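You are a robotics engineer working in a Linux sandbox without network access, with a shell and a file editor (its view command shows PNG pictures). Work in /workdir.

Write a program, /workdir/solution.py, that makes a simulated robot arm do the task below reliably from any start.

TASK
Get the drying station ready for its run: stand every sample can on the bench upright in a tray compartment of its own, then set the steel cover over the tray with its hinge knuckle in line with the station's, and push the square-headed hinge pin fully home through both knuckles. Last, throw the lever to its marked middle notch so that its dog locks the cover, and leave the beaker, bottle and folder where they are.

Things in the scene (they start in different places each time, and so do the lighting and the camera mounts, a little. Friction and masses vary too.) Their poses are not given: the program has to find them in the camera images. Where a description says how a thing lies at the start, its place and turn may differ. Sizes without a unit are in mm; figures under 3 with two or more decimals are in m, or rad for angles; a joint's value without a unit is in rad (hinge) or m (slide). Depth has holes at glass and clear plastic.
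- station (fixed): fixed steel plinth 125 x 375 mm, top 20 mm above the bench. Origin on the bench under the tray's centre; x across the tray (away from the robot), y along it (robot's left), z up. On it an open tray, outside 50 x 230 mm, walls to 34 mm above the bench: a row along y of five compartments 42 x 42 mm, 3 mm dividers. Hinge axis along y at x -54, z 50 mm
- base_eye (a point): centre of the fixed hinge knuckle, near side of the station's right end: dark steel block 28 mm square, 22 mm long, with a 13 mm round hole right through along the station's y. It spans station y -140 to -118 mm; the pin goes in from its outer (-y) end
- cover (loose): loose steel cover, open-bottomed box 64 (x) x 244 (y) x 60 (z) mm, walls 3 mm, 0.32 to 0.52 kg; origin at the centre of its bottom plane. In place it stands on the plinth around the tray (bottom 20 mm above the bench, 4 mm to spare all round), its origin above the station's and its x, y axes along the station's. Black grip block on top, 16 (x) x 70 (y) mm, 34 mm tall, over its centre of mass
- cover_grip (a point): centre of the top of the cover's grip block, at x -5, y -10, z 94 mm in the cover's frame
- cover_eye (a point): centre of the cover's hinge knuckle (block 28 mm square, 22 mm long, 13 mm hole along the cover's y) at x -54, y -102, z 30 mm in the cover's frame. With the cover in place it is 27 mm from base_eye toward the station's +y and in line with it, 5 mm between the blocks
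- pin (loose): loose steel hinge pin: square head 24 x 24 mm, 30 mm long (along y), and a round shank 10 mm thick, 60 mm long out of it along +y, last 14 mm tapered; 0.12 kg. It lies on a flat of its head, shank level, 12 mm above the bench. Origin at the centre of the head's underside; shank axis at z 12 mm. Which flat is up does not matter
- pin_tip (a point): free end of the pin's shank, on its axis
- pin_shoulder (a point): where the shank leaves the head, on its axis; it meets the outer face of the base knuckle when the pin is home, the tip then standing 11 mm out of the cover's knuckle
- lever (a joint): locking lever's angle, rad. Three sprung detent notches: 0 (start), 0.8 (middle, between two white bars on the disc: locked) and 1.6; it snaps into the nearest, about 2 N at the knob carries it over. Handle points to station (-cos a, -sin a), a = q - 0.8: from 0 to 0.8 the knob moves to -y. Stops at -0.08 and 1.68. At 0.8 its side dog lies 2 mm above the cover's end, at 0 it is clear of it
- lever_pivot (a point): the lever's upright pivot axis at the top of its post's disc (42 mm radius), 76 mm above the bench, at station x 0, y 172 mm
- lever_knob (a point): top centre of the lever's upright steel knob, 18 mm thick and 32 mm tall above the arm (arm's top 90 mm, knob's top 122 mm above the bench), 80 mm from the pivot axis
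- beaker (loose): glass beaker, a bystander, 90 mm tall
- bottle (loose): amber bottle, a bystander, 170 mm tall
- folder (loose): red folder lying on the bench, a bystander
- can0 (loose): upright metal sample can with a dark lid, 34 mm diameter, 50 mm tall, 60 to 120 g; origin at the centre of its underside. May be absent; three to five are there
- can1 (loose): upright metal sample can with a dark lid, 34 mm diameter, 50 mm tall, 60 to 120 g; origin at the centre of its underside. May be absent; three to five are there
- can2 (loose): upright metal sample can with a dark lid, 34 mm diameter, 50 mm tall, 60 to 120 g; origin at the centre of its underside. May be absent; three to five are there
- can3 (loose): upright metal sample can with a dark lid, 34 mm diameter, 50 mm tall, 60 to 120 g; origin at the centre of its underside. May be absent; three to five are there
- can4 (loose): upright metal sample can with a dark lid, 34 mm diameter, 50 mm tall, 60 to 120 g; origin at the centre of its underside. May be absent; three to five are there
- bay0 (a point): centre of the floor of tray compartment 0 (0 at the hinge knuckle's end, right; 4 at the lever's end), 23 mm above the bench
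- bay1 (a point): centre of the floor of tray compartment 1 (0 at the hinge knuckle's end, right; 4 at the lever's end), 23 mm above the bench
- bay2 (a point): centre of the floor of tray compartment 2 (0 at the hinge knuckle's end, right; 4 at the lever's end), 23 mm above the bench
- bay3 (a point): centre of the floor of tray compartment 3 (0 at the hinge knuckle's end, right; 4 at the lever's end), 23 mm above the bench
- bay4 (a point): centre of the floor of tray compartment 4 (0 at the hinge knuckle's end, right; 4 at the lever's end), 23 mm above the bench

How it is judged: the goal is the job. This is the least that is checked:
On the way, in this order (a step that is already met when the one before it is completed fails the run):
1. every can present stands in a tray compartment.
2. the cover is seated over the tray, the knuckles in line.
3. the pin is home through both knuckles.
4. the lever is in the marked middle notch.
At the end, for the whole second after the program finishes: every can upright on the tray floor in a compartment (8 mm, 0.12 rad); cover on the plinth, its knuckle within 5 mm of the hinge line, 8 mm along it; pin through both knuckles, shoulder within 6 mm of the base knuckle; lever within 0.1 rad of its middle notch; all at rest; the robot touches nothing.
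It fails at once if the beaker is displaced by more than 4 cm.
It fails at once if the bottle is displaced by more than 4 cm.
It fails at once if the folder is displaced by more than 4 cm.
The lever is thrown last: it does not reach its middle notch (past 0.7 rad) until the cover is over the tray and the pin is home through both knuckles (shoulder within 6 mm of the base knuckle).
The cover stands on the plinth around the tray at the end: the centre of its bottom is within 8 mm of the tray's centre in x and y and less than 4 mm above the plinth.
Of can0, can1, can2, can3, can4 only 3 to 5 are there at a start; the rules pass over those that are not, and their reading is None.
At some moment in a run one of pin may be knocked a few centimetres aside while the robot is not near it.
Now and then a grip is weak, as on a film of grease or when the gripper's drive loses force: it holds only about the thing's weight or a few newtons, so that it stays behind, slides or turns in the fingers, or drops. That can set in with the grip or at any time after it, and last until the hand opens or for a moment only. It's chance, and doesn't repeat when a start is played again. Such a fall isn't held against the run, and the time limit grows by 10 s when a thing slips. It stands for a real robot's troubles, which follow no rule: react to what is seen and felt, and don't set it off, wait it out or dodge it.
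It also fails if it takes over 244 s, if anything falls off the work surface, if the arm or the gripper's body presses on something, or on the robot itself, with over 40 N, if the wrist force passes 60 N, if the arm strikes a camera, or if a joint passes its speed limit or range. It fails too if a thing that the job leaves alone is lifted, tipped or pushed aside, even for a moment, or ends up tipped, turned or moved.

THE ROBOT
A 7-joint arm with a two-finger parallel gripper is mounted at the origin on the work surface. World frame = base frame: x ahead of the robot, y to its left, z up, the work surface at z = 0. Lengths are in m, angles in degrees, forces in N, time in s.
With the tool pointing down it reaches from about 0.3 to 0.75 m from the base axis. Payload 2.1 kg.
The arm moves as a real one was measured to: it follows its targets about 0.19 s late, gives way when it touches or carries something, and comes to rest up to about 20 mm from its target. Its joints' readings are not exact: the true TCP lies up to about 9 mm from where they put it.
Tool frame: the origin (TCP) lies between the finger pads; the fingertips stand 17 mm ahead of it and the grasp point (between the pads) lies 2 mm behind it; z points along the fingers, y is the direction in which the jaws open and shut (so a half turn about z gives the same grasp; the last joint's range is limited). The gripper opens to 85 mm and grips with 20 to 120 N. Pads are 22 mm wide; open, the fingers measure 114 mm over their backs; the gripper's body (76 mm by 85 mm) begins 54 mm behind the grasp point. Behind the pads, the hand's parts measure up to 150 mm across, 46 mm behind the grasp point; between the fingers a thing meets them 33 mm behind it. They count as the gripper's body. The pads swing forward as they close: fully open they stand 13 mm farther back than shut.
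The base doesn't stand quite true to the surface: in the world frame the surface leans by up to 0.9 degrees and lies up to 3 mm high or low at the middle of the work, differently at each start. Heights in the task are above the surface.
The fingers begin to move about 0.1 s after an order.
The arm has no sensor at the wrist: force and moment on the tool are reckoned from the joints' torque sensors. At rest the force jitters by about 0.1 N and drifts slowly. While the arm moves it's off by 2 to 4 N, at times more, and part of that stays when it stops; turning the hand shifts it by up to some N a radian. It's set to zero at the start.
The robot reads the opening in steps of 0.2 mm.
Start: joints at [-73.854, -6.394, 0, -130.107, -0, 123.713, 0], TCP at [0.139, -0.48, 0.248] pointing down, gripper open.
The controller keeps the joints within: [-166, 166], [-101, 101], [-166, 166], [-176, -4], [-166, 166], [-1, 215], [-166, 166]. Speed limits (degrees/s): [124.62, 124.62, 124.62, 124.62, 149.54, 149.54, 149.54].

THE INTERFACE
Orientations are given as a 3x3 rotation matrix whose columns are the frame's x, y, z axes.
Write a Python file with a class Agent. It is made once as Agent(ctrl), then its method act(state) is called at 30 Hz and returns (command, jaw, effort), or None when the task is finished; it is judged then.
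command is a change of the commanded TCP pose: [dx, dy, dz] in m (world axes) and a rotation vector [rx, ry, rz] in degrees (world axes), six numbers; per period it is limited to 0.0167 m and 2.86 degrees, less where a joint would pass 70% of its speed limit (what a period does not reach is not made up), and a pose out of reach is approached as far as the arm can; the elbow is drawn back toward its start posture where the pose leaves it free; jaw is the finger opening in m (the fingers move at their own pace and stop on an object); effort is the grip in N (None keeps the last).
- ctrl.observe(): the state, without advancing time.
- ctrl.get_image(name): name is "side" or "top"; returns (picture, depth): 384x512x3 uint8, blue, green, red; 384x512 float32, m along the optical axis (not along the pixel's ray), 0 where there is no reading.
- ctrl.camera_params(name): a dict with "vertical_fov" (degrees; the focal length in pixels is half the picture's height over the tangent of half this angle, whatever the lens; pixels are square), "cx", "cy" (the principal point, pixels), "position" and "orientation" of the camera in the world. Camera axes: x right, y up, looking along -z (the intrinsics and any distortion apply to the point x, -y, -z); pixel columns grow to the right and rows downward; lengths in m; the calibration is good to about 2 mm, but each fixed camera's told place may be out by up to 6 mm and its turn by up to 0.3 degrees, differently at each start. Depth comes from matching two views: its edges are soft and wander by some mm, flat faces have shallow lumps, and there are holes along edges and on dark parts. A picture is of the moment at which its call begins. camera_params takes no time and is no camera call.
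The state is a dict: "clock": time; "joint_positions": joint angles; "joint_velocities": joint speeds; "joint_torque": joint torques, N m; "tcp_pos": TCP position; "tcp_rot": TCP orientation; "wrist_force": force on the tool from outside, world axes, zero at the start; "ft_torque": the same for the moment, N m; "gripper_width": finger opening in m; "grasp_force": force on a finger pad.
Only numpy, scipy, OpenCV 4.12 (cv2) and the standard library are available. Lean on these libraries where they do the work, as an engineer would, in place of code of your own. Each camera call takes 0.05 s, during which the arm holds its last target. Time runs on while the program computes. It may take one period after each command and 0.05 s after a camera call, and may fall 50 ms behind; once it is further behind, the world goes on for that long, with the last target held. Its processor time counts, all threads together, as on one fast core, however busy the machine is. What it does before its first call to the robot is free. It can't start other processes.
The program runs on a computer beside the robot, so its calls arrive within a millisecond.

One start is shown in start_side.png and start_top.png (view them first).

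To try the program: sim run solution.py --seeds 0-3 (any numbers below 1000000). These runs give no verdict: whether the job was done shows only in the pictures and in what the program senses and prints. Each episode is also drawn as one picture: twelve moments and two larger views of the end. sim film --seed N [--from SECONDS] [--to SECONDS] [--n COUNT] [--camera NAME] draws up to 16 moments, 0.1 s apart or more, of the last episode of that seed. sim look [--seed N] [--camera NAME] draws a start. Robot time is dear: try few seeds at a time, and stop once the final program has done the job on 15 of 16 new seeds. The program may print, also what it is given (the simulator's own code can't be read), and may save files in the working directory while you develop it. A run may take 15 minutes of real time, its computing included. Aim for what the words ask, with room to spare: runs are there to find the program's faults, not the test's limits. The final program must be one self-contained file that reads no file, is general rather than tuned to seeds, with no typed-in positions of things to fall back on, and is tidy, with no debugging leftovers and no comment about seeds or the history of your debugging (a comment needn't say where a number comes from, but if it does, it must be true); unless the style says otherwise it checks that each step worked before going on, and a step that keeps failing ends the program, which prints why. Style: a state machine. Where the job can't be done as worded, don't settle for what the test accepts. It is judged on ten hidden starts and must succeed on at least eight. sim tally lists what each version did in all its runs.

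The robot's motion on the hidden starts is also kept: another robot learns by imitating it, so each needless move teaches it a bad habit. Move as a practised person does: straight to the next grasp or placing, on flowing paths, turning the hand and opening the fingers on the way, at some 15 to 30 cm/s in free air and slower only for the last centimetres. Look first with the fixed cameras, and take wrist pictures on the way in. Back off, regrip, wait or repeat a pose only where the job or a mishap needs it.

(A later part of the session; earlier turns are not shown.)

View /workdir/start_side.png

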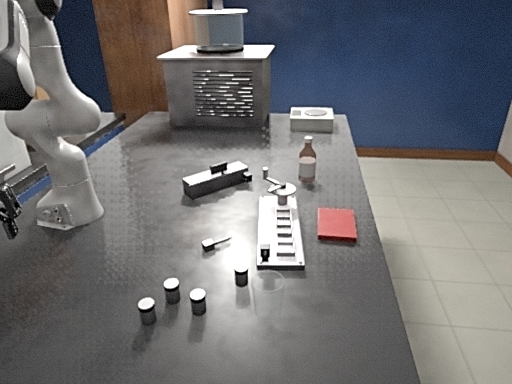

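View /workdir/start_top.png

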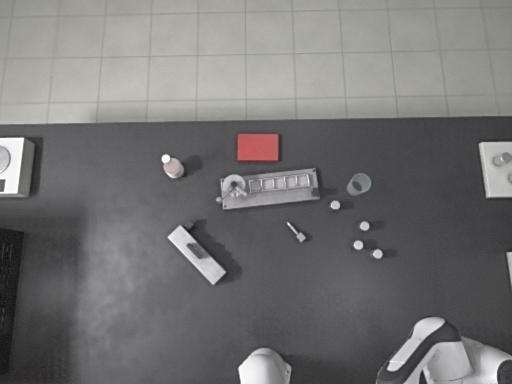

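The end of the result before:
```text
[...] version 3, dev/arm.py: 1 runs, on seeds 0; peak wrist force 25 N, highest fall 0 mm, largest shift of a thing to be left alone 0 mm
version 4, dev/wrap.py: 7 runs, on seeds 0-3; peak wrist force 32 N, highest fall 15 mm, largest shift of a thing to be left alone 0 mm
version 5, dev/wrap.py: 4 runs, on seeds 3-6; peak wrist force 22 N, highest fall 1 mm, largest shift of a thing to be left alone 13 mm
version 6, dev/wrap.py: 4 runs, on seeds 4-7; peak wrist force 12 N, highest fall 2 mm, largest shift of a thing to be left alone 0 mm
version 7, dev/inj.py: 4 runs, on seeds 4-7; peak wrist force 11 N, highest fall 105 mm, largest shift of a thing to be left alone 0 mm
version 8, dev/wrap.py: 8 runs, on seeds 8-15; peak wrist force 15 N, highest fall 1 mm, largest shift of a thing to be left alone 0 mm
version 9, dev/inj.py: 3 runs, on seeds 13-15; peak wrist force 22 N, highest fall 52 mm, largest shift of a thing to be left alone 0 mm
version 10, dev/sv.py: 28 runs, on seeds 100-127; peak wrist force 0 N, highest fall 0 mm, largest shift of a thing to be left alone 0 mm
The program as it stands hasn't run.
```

```bash
cd /workdir && sim run solution.py --seeds 200-203
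```

```text
seed 200: ran (45.58 s, 0.05 s of it while the program computed)
  peaks (forces smoothed over 0.04 s; joint_speed as a share of its limit): {'wrist_N': 8.28, 'joint_speed': 0.52}
  printed:
    Done at 44.2 s.
seed 201: ran (59.58 s, 0.07 s of it while the program computed)
  peaks (forces smoothed over 0.04 s; joint_speed as a share of its limit): {'wrist_N': 7.69, 'joint_speed': 0.66}
  printed:
    Done at 58.2 s.
seed 202: ran (63.19 s, 0.06 s of it while the program computed)
  peaks (forces smoothed over 0.04 s; joint_speed as a share of its limit): {'wrist_N': 9.64, 'joint_speed': 0.44}
  printed:
    Done at 61.8 s.
seed 203: ran (62.98 s, 0.08 s of it while the program computed)
  peaks (forces smoothed over 0.04 s; joint_speed as a share of its limit): {'wrist_N': 8.43, 'joint_speed': 0.69}
  printed:
    Done at 61.6 s.
seed 200 drawn, picture: /workdir/pics/film_77_200.png
seed 201 drawn, picture: /workdir/pics/film_77_201.png
seed 202 drawn, picture: /workdir/pics/film_77_202.png
seed 203 drawn, picture: /workdir/pics/film_77_203.png
4 run
```

View /workdir/pics/film_77_200.png

View /workdir/pics/film_77_201.png

View /workdir/pics/film_77_202.png

View /workdir/pics/film_77_203.png

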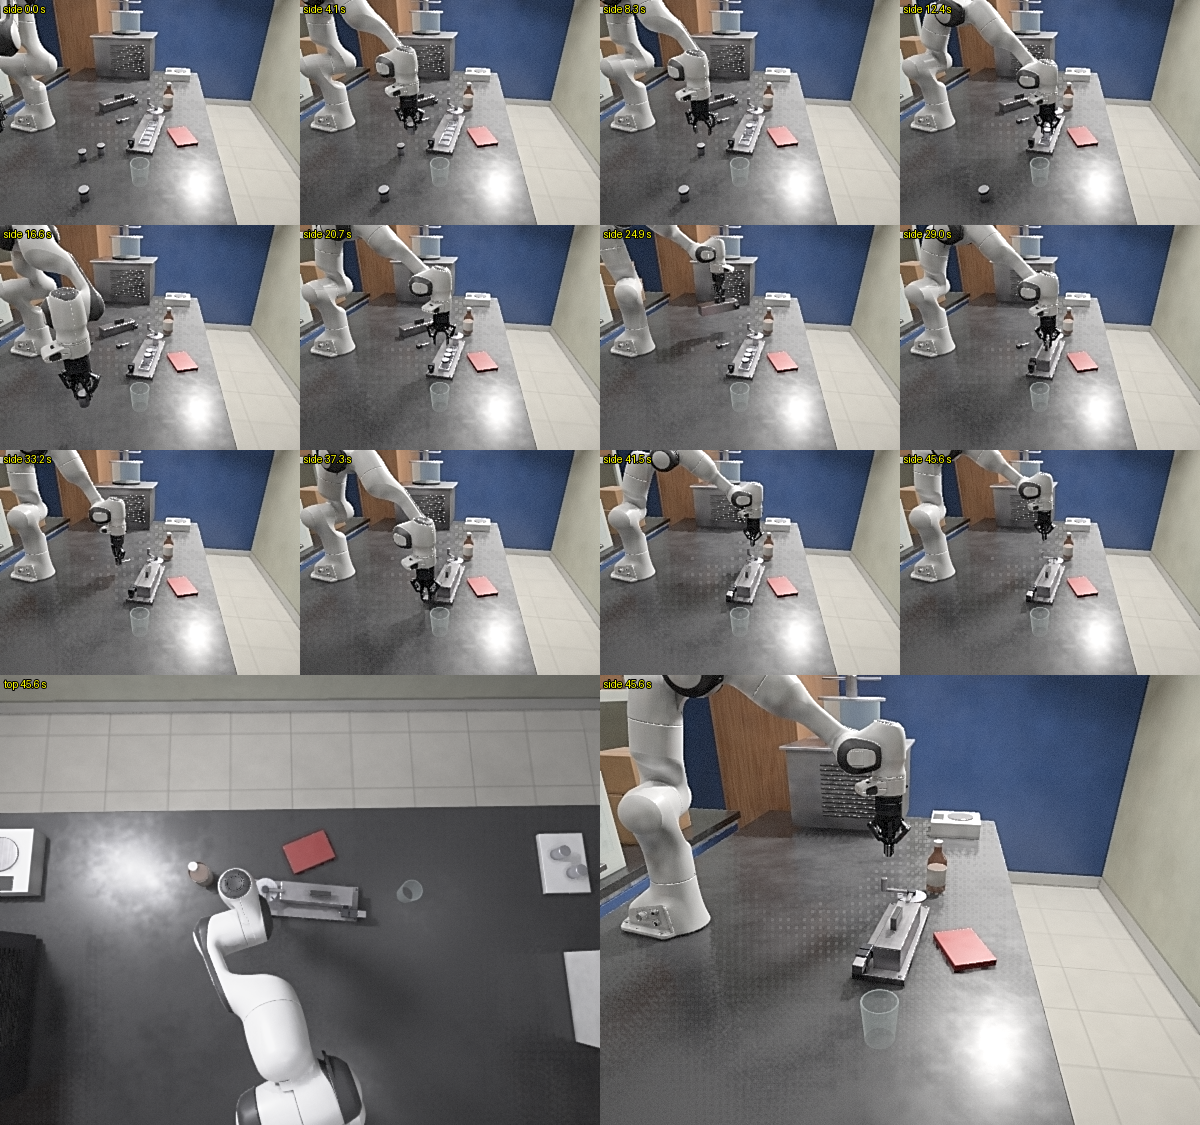

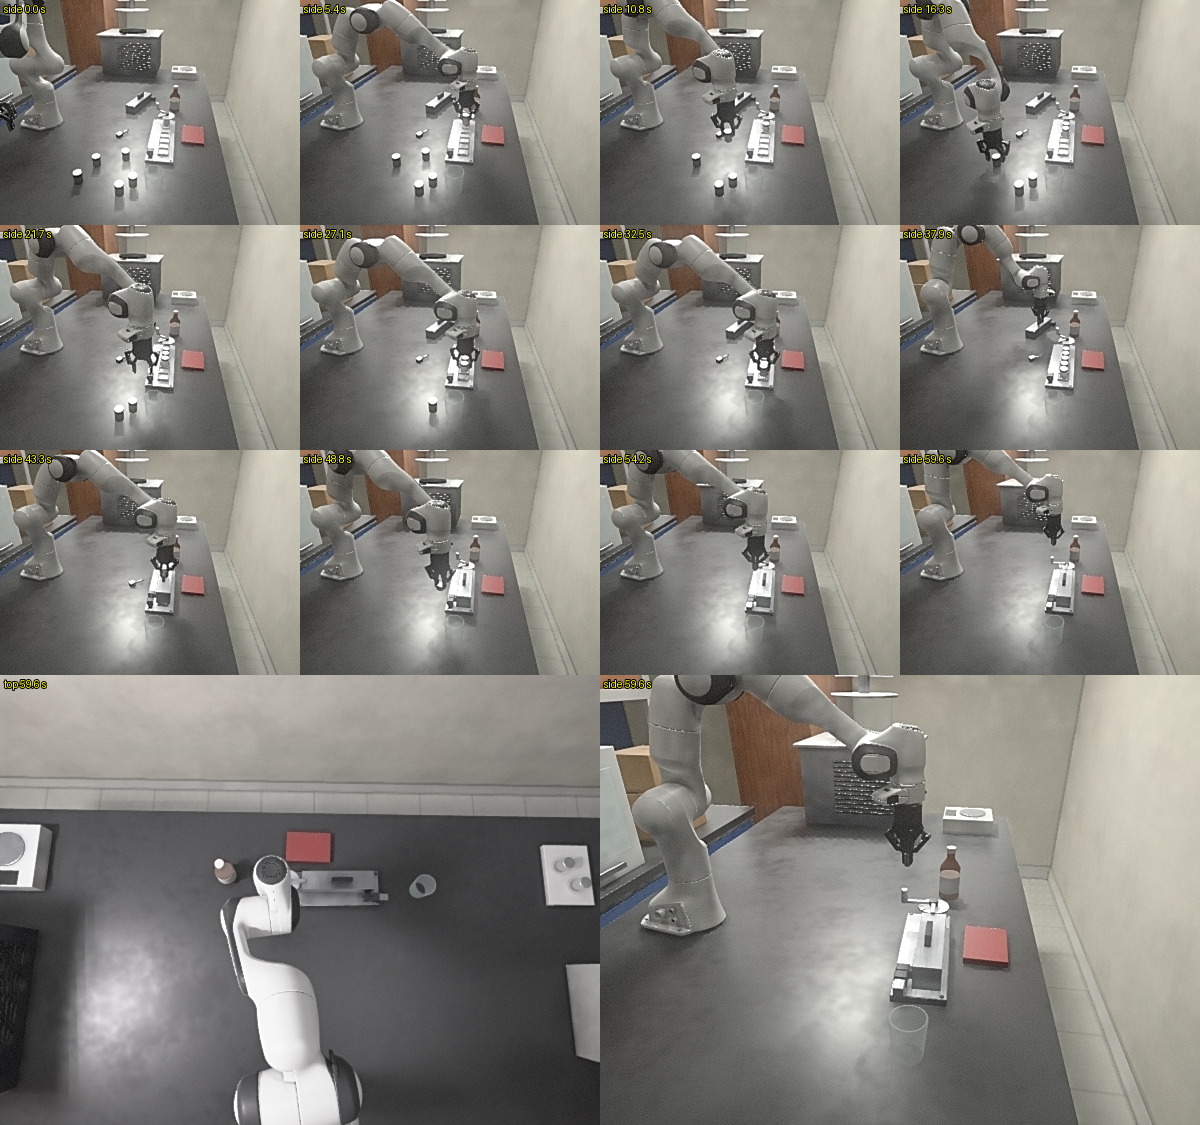

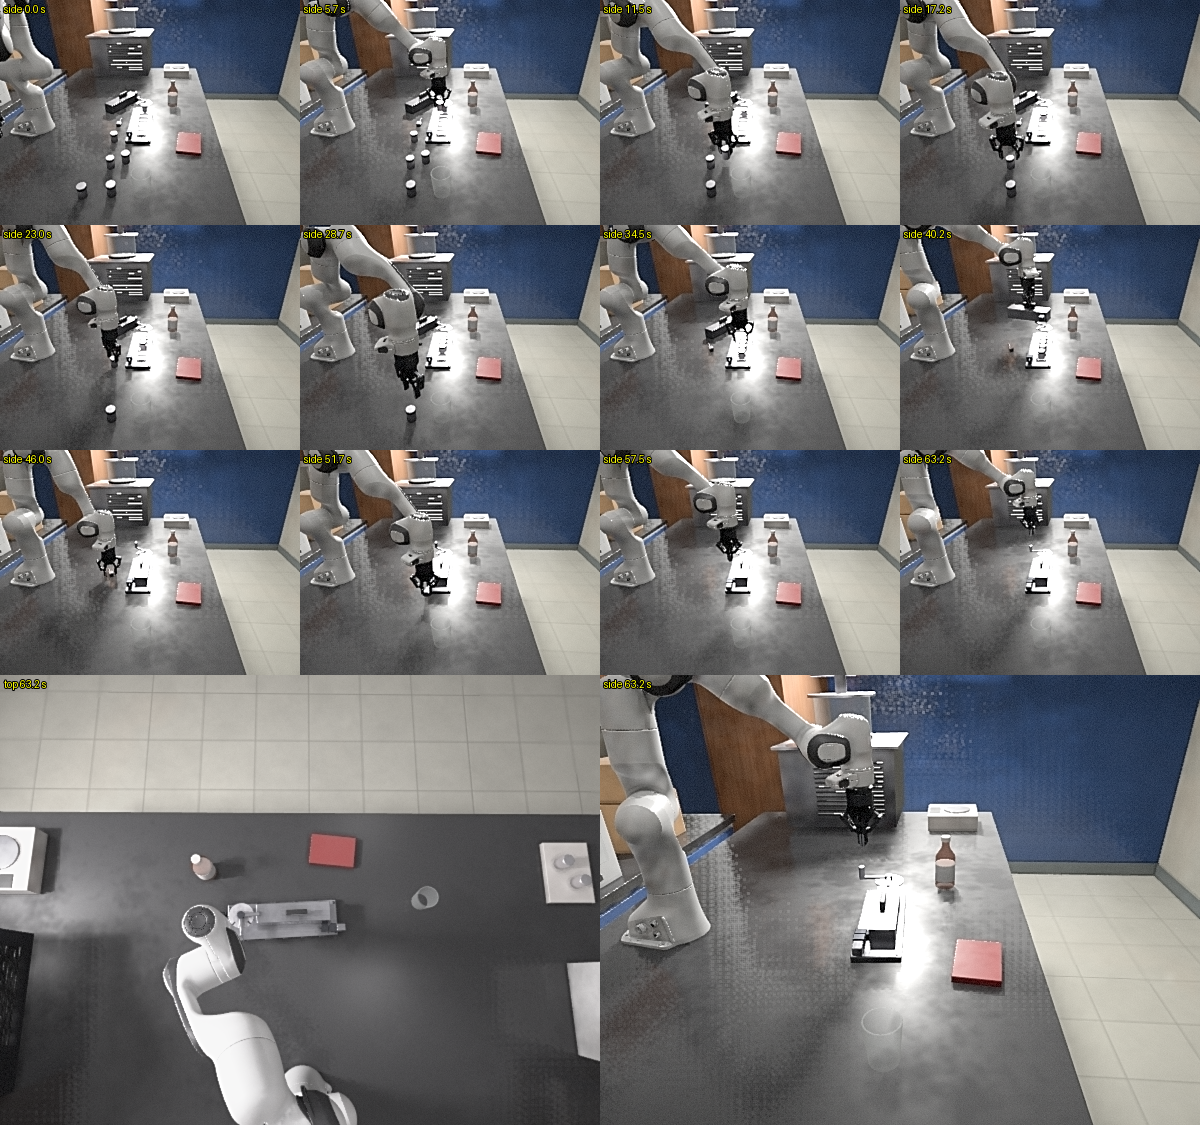

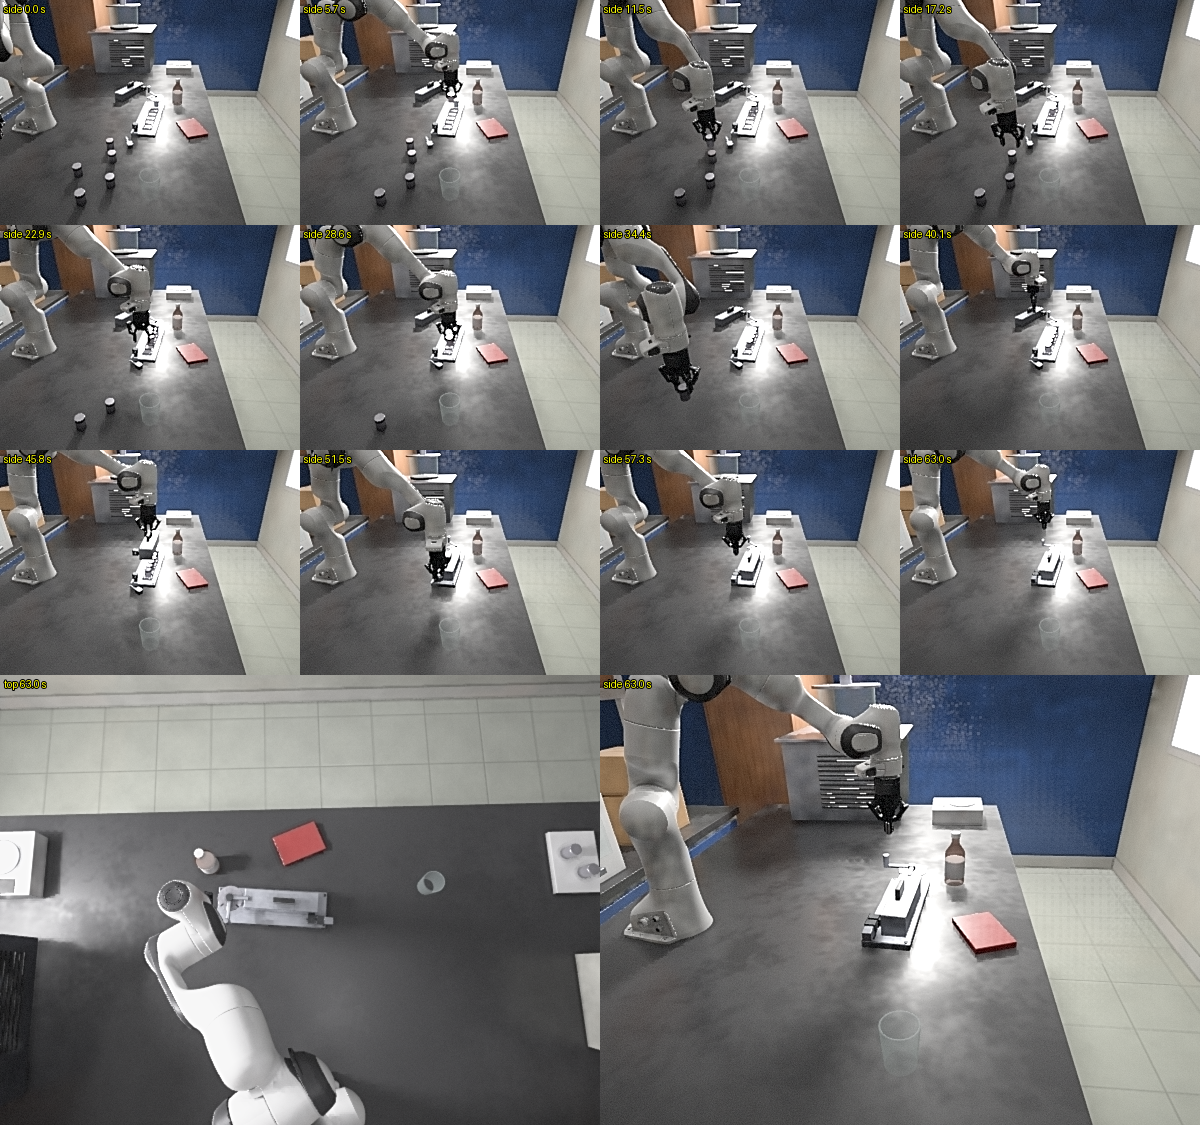

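```bash
cd /workdir && sim run solution.py --seeds 204-207
```

```text
seed 204: ran (43.05 s, 0.05 s of it while the program computed)
  peaks (forces smoothed over 0.04 s; joint_speed as a share of its limit): {'wrist_N': 9.77, 'joint_speed': 0.52}
  printed:
    Done at 41.6 s.
seed 205: ran (68.43 s, 0.07 s of it while the program computed)
  peaks (forces smoothed over 0.04 s; joint_speed as a share of its limit): {'wrist_N': 9.65, 'joint_speed': 0.55}
  printed:
    Done at 67.0 s.
seed 206: ran (59.5 s, 0.07 s of it while the program computed)
  peaks (forces smoothed over 0.04 s; joint_speed as a share of its limit): {'wrist_N': 8.74, 'joint_speed': 0.46}
  printed:
    Done at 58.1 s.
seed 207: ran (45.13 s, 0.06 s of it while the program computed)
  peaks (forces smoothed over 0.04 s; joint_speed as a share of its limit): {'wrist_N': 6.87, 'joint_speed': 0.62}
  printed:
    Done at 43.7 s.
seed 204 drawn, picture: /workdir/pics/film_81_204.png
seed 205 drawn, picture: /workdir/pics/film_81_205.png
seed 206 drawn, picture: /workdir/pics/film_81_206.png
seed 207 drawn, picture: /workdir/pics/film_81_207.png
4 run
```

View /workdir/pics/film_81_204.png

View /workdir/pics/film_81_205.png

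View /workdir/pics/film_81_206.png

View /workdir/pics/film_81_207.png

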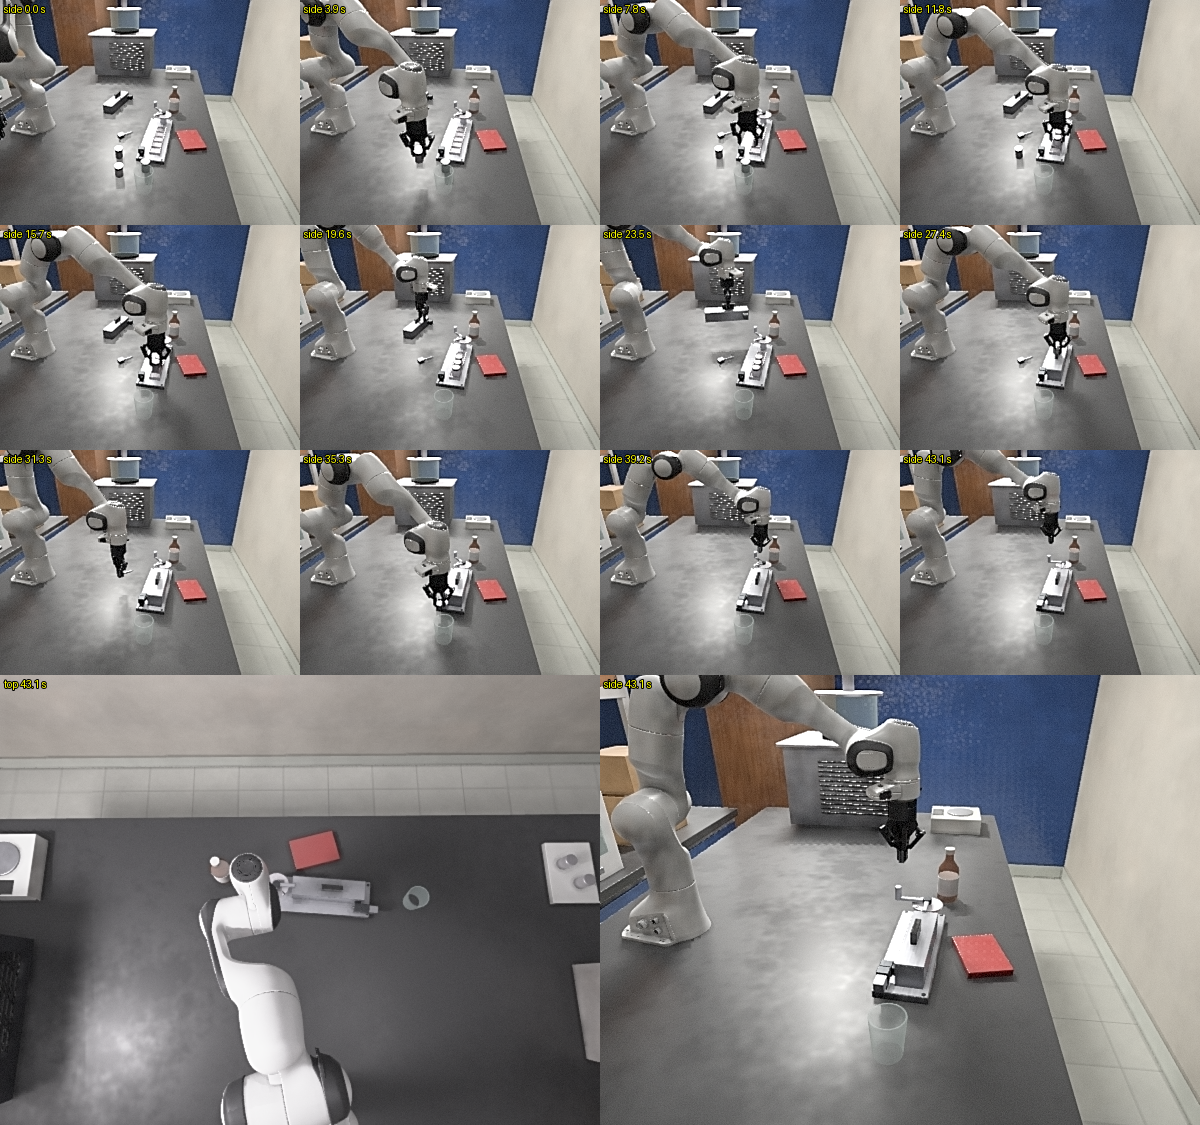

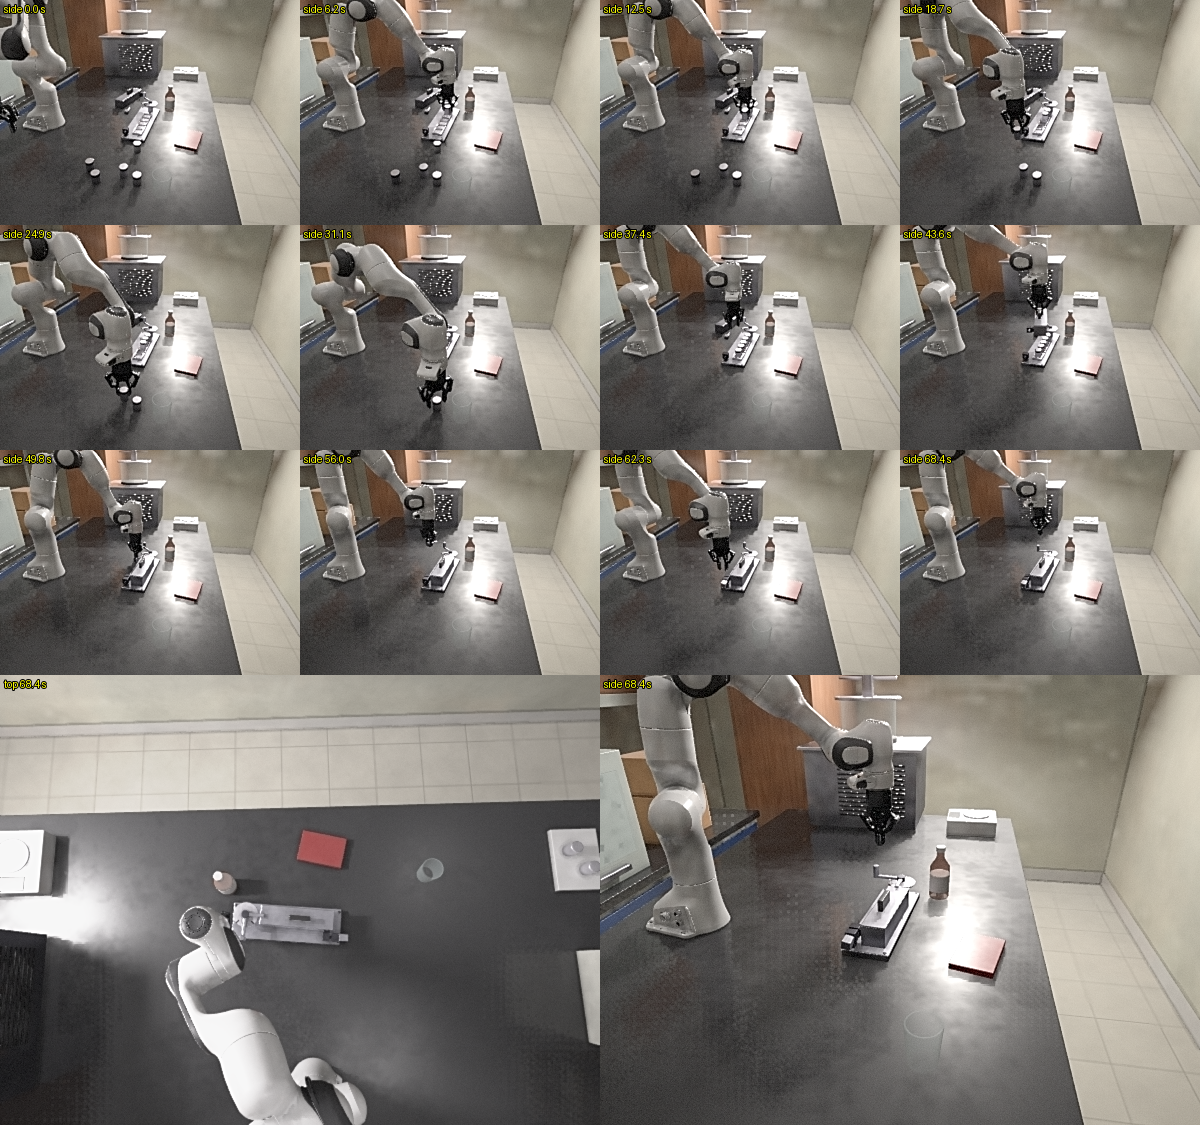

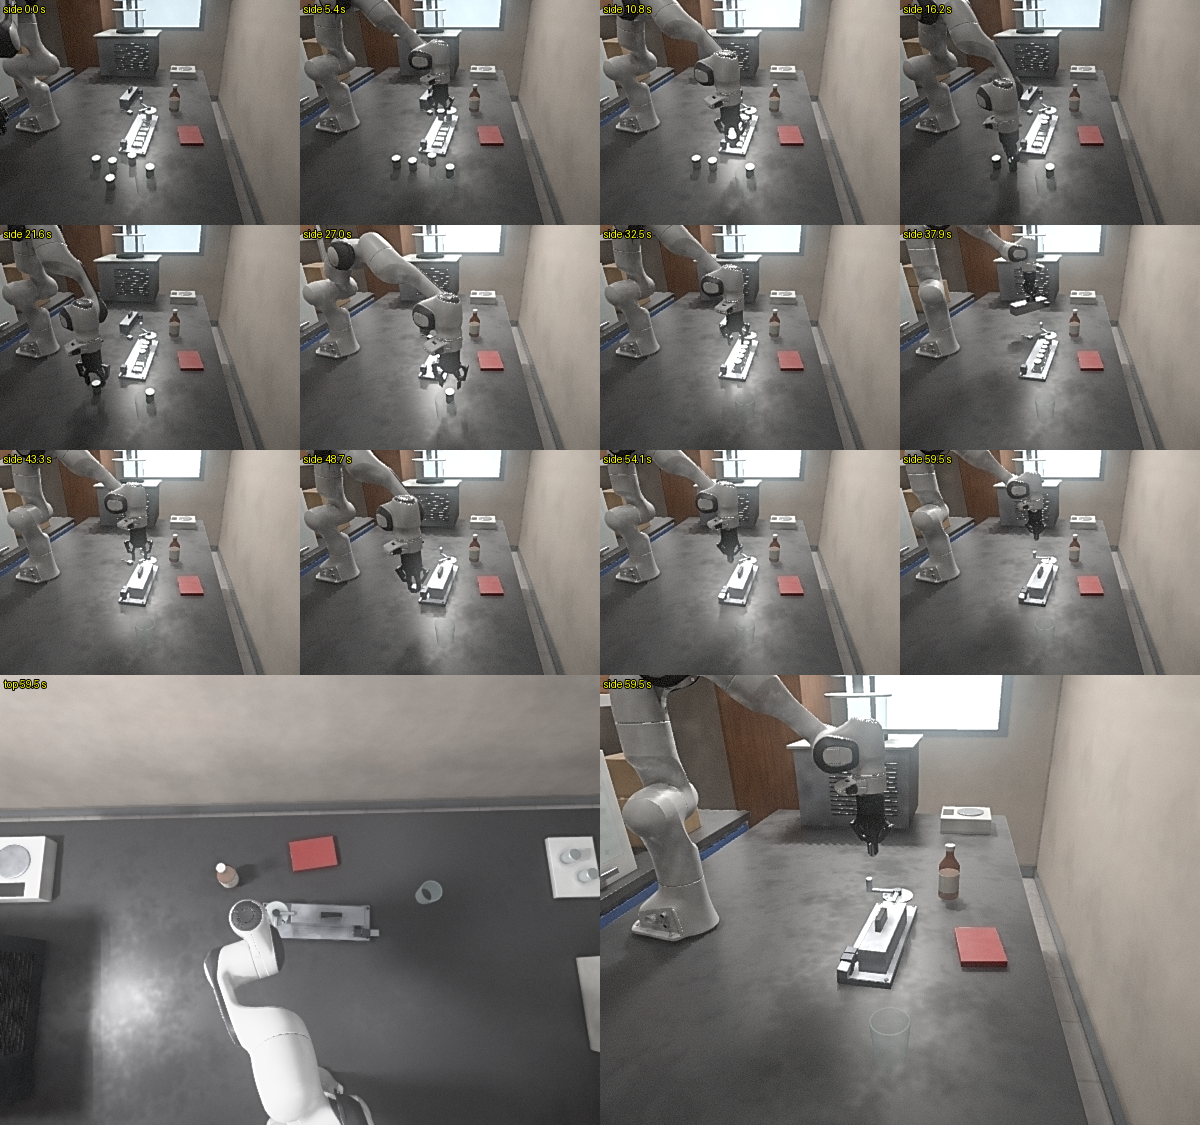

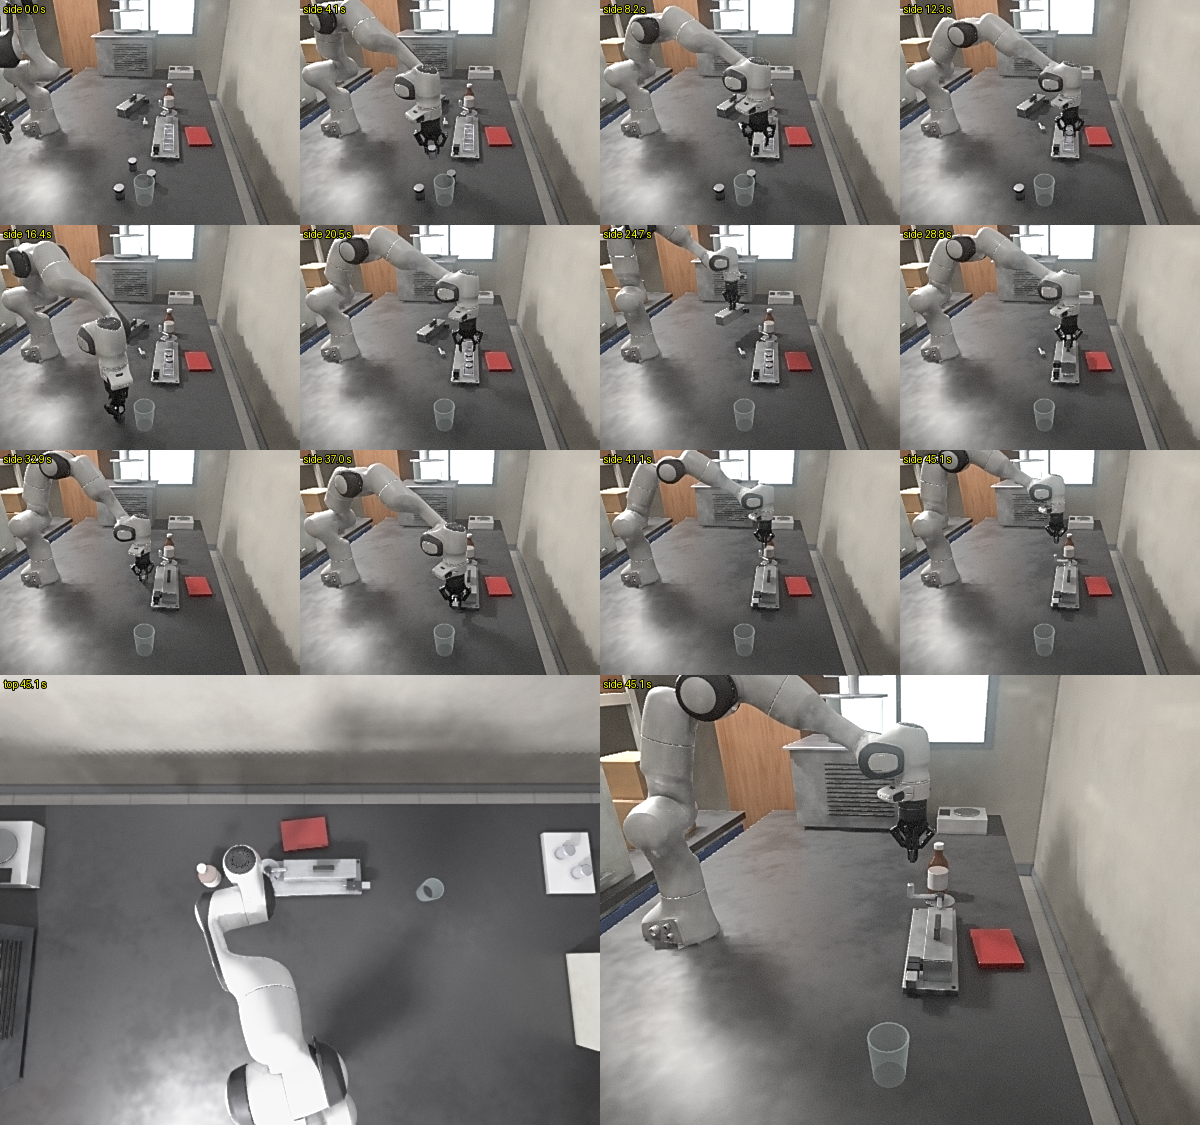

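```bash
cd /workdir && sim film --seed 205 --from 43 --to 58 --n 16 --camera side; sim run solution.py --seeds 208-211
```

```text
picture: /workdir/pics/part_1_205.png
seed 208: ran (46.17 s, 0.1 s of it while the program computed)
  peaks (forces smoothed over 0.04 s; joint_speed as a share of its limit): {'wrist_N': 9.66, 'joint_speed': 0.52}
  printed:
    Done at 44.8 s.
seed 209: ran (59.18 s, 0.11 s of it while the program computed)
  peaks (forces smoothed over 0.04 s; joint_speed as a share of its limit): {'wrist_N': 9.62, 'joint_speed': 0.5}
  printed:
    Done at 57.8 s.
seed 210: ran (45.0 s, 0.1 s of it while the program computed)
  peaks (forces smoothed over 0.04 s; joint_speed as a share of its limit): {'wrist_N': 8.4, 'joint_speed': 0.59}
  printed:
    Done at 43.6 s.
seed 211: ran (59.34 s, 0.14 s of it while the program computed)
  peaks (forces smoothed over 0.04 s; joint_speed as a share of its limit): {'wrist_N': 9.99, 'joint_speed': 0.45}
  printed:
    Done at 57.9 s.
seed 208 drawn, picture: /workdir/pics/film_85_208.png
seed 209 drawn, picture: /workdir/pics/film_85_209.png
seed 210 drawn, picture: /workdir/pics/film_85_210.png
seed 211 drawn, picture: /workdir/pics/film_85_211.png
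4 run
```

View /workdir/pics/part_1_205.png

View /workdir/pics/film_85_208.png

View /workdir/pics/film_85_209.png

View /workdir/pics/film_85_210.png

View /workdir/pics/film_85_211.png

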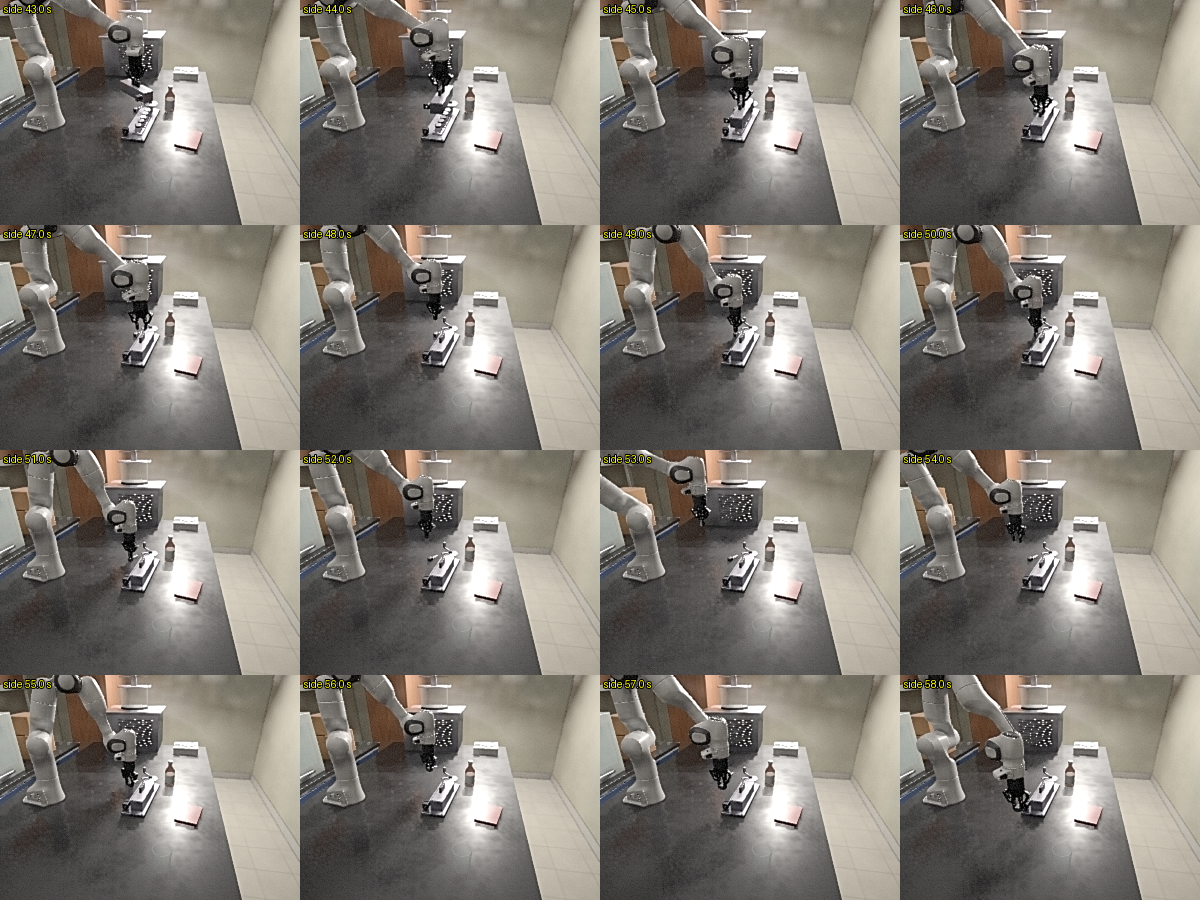

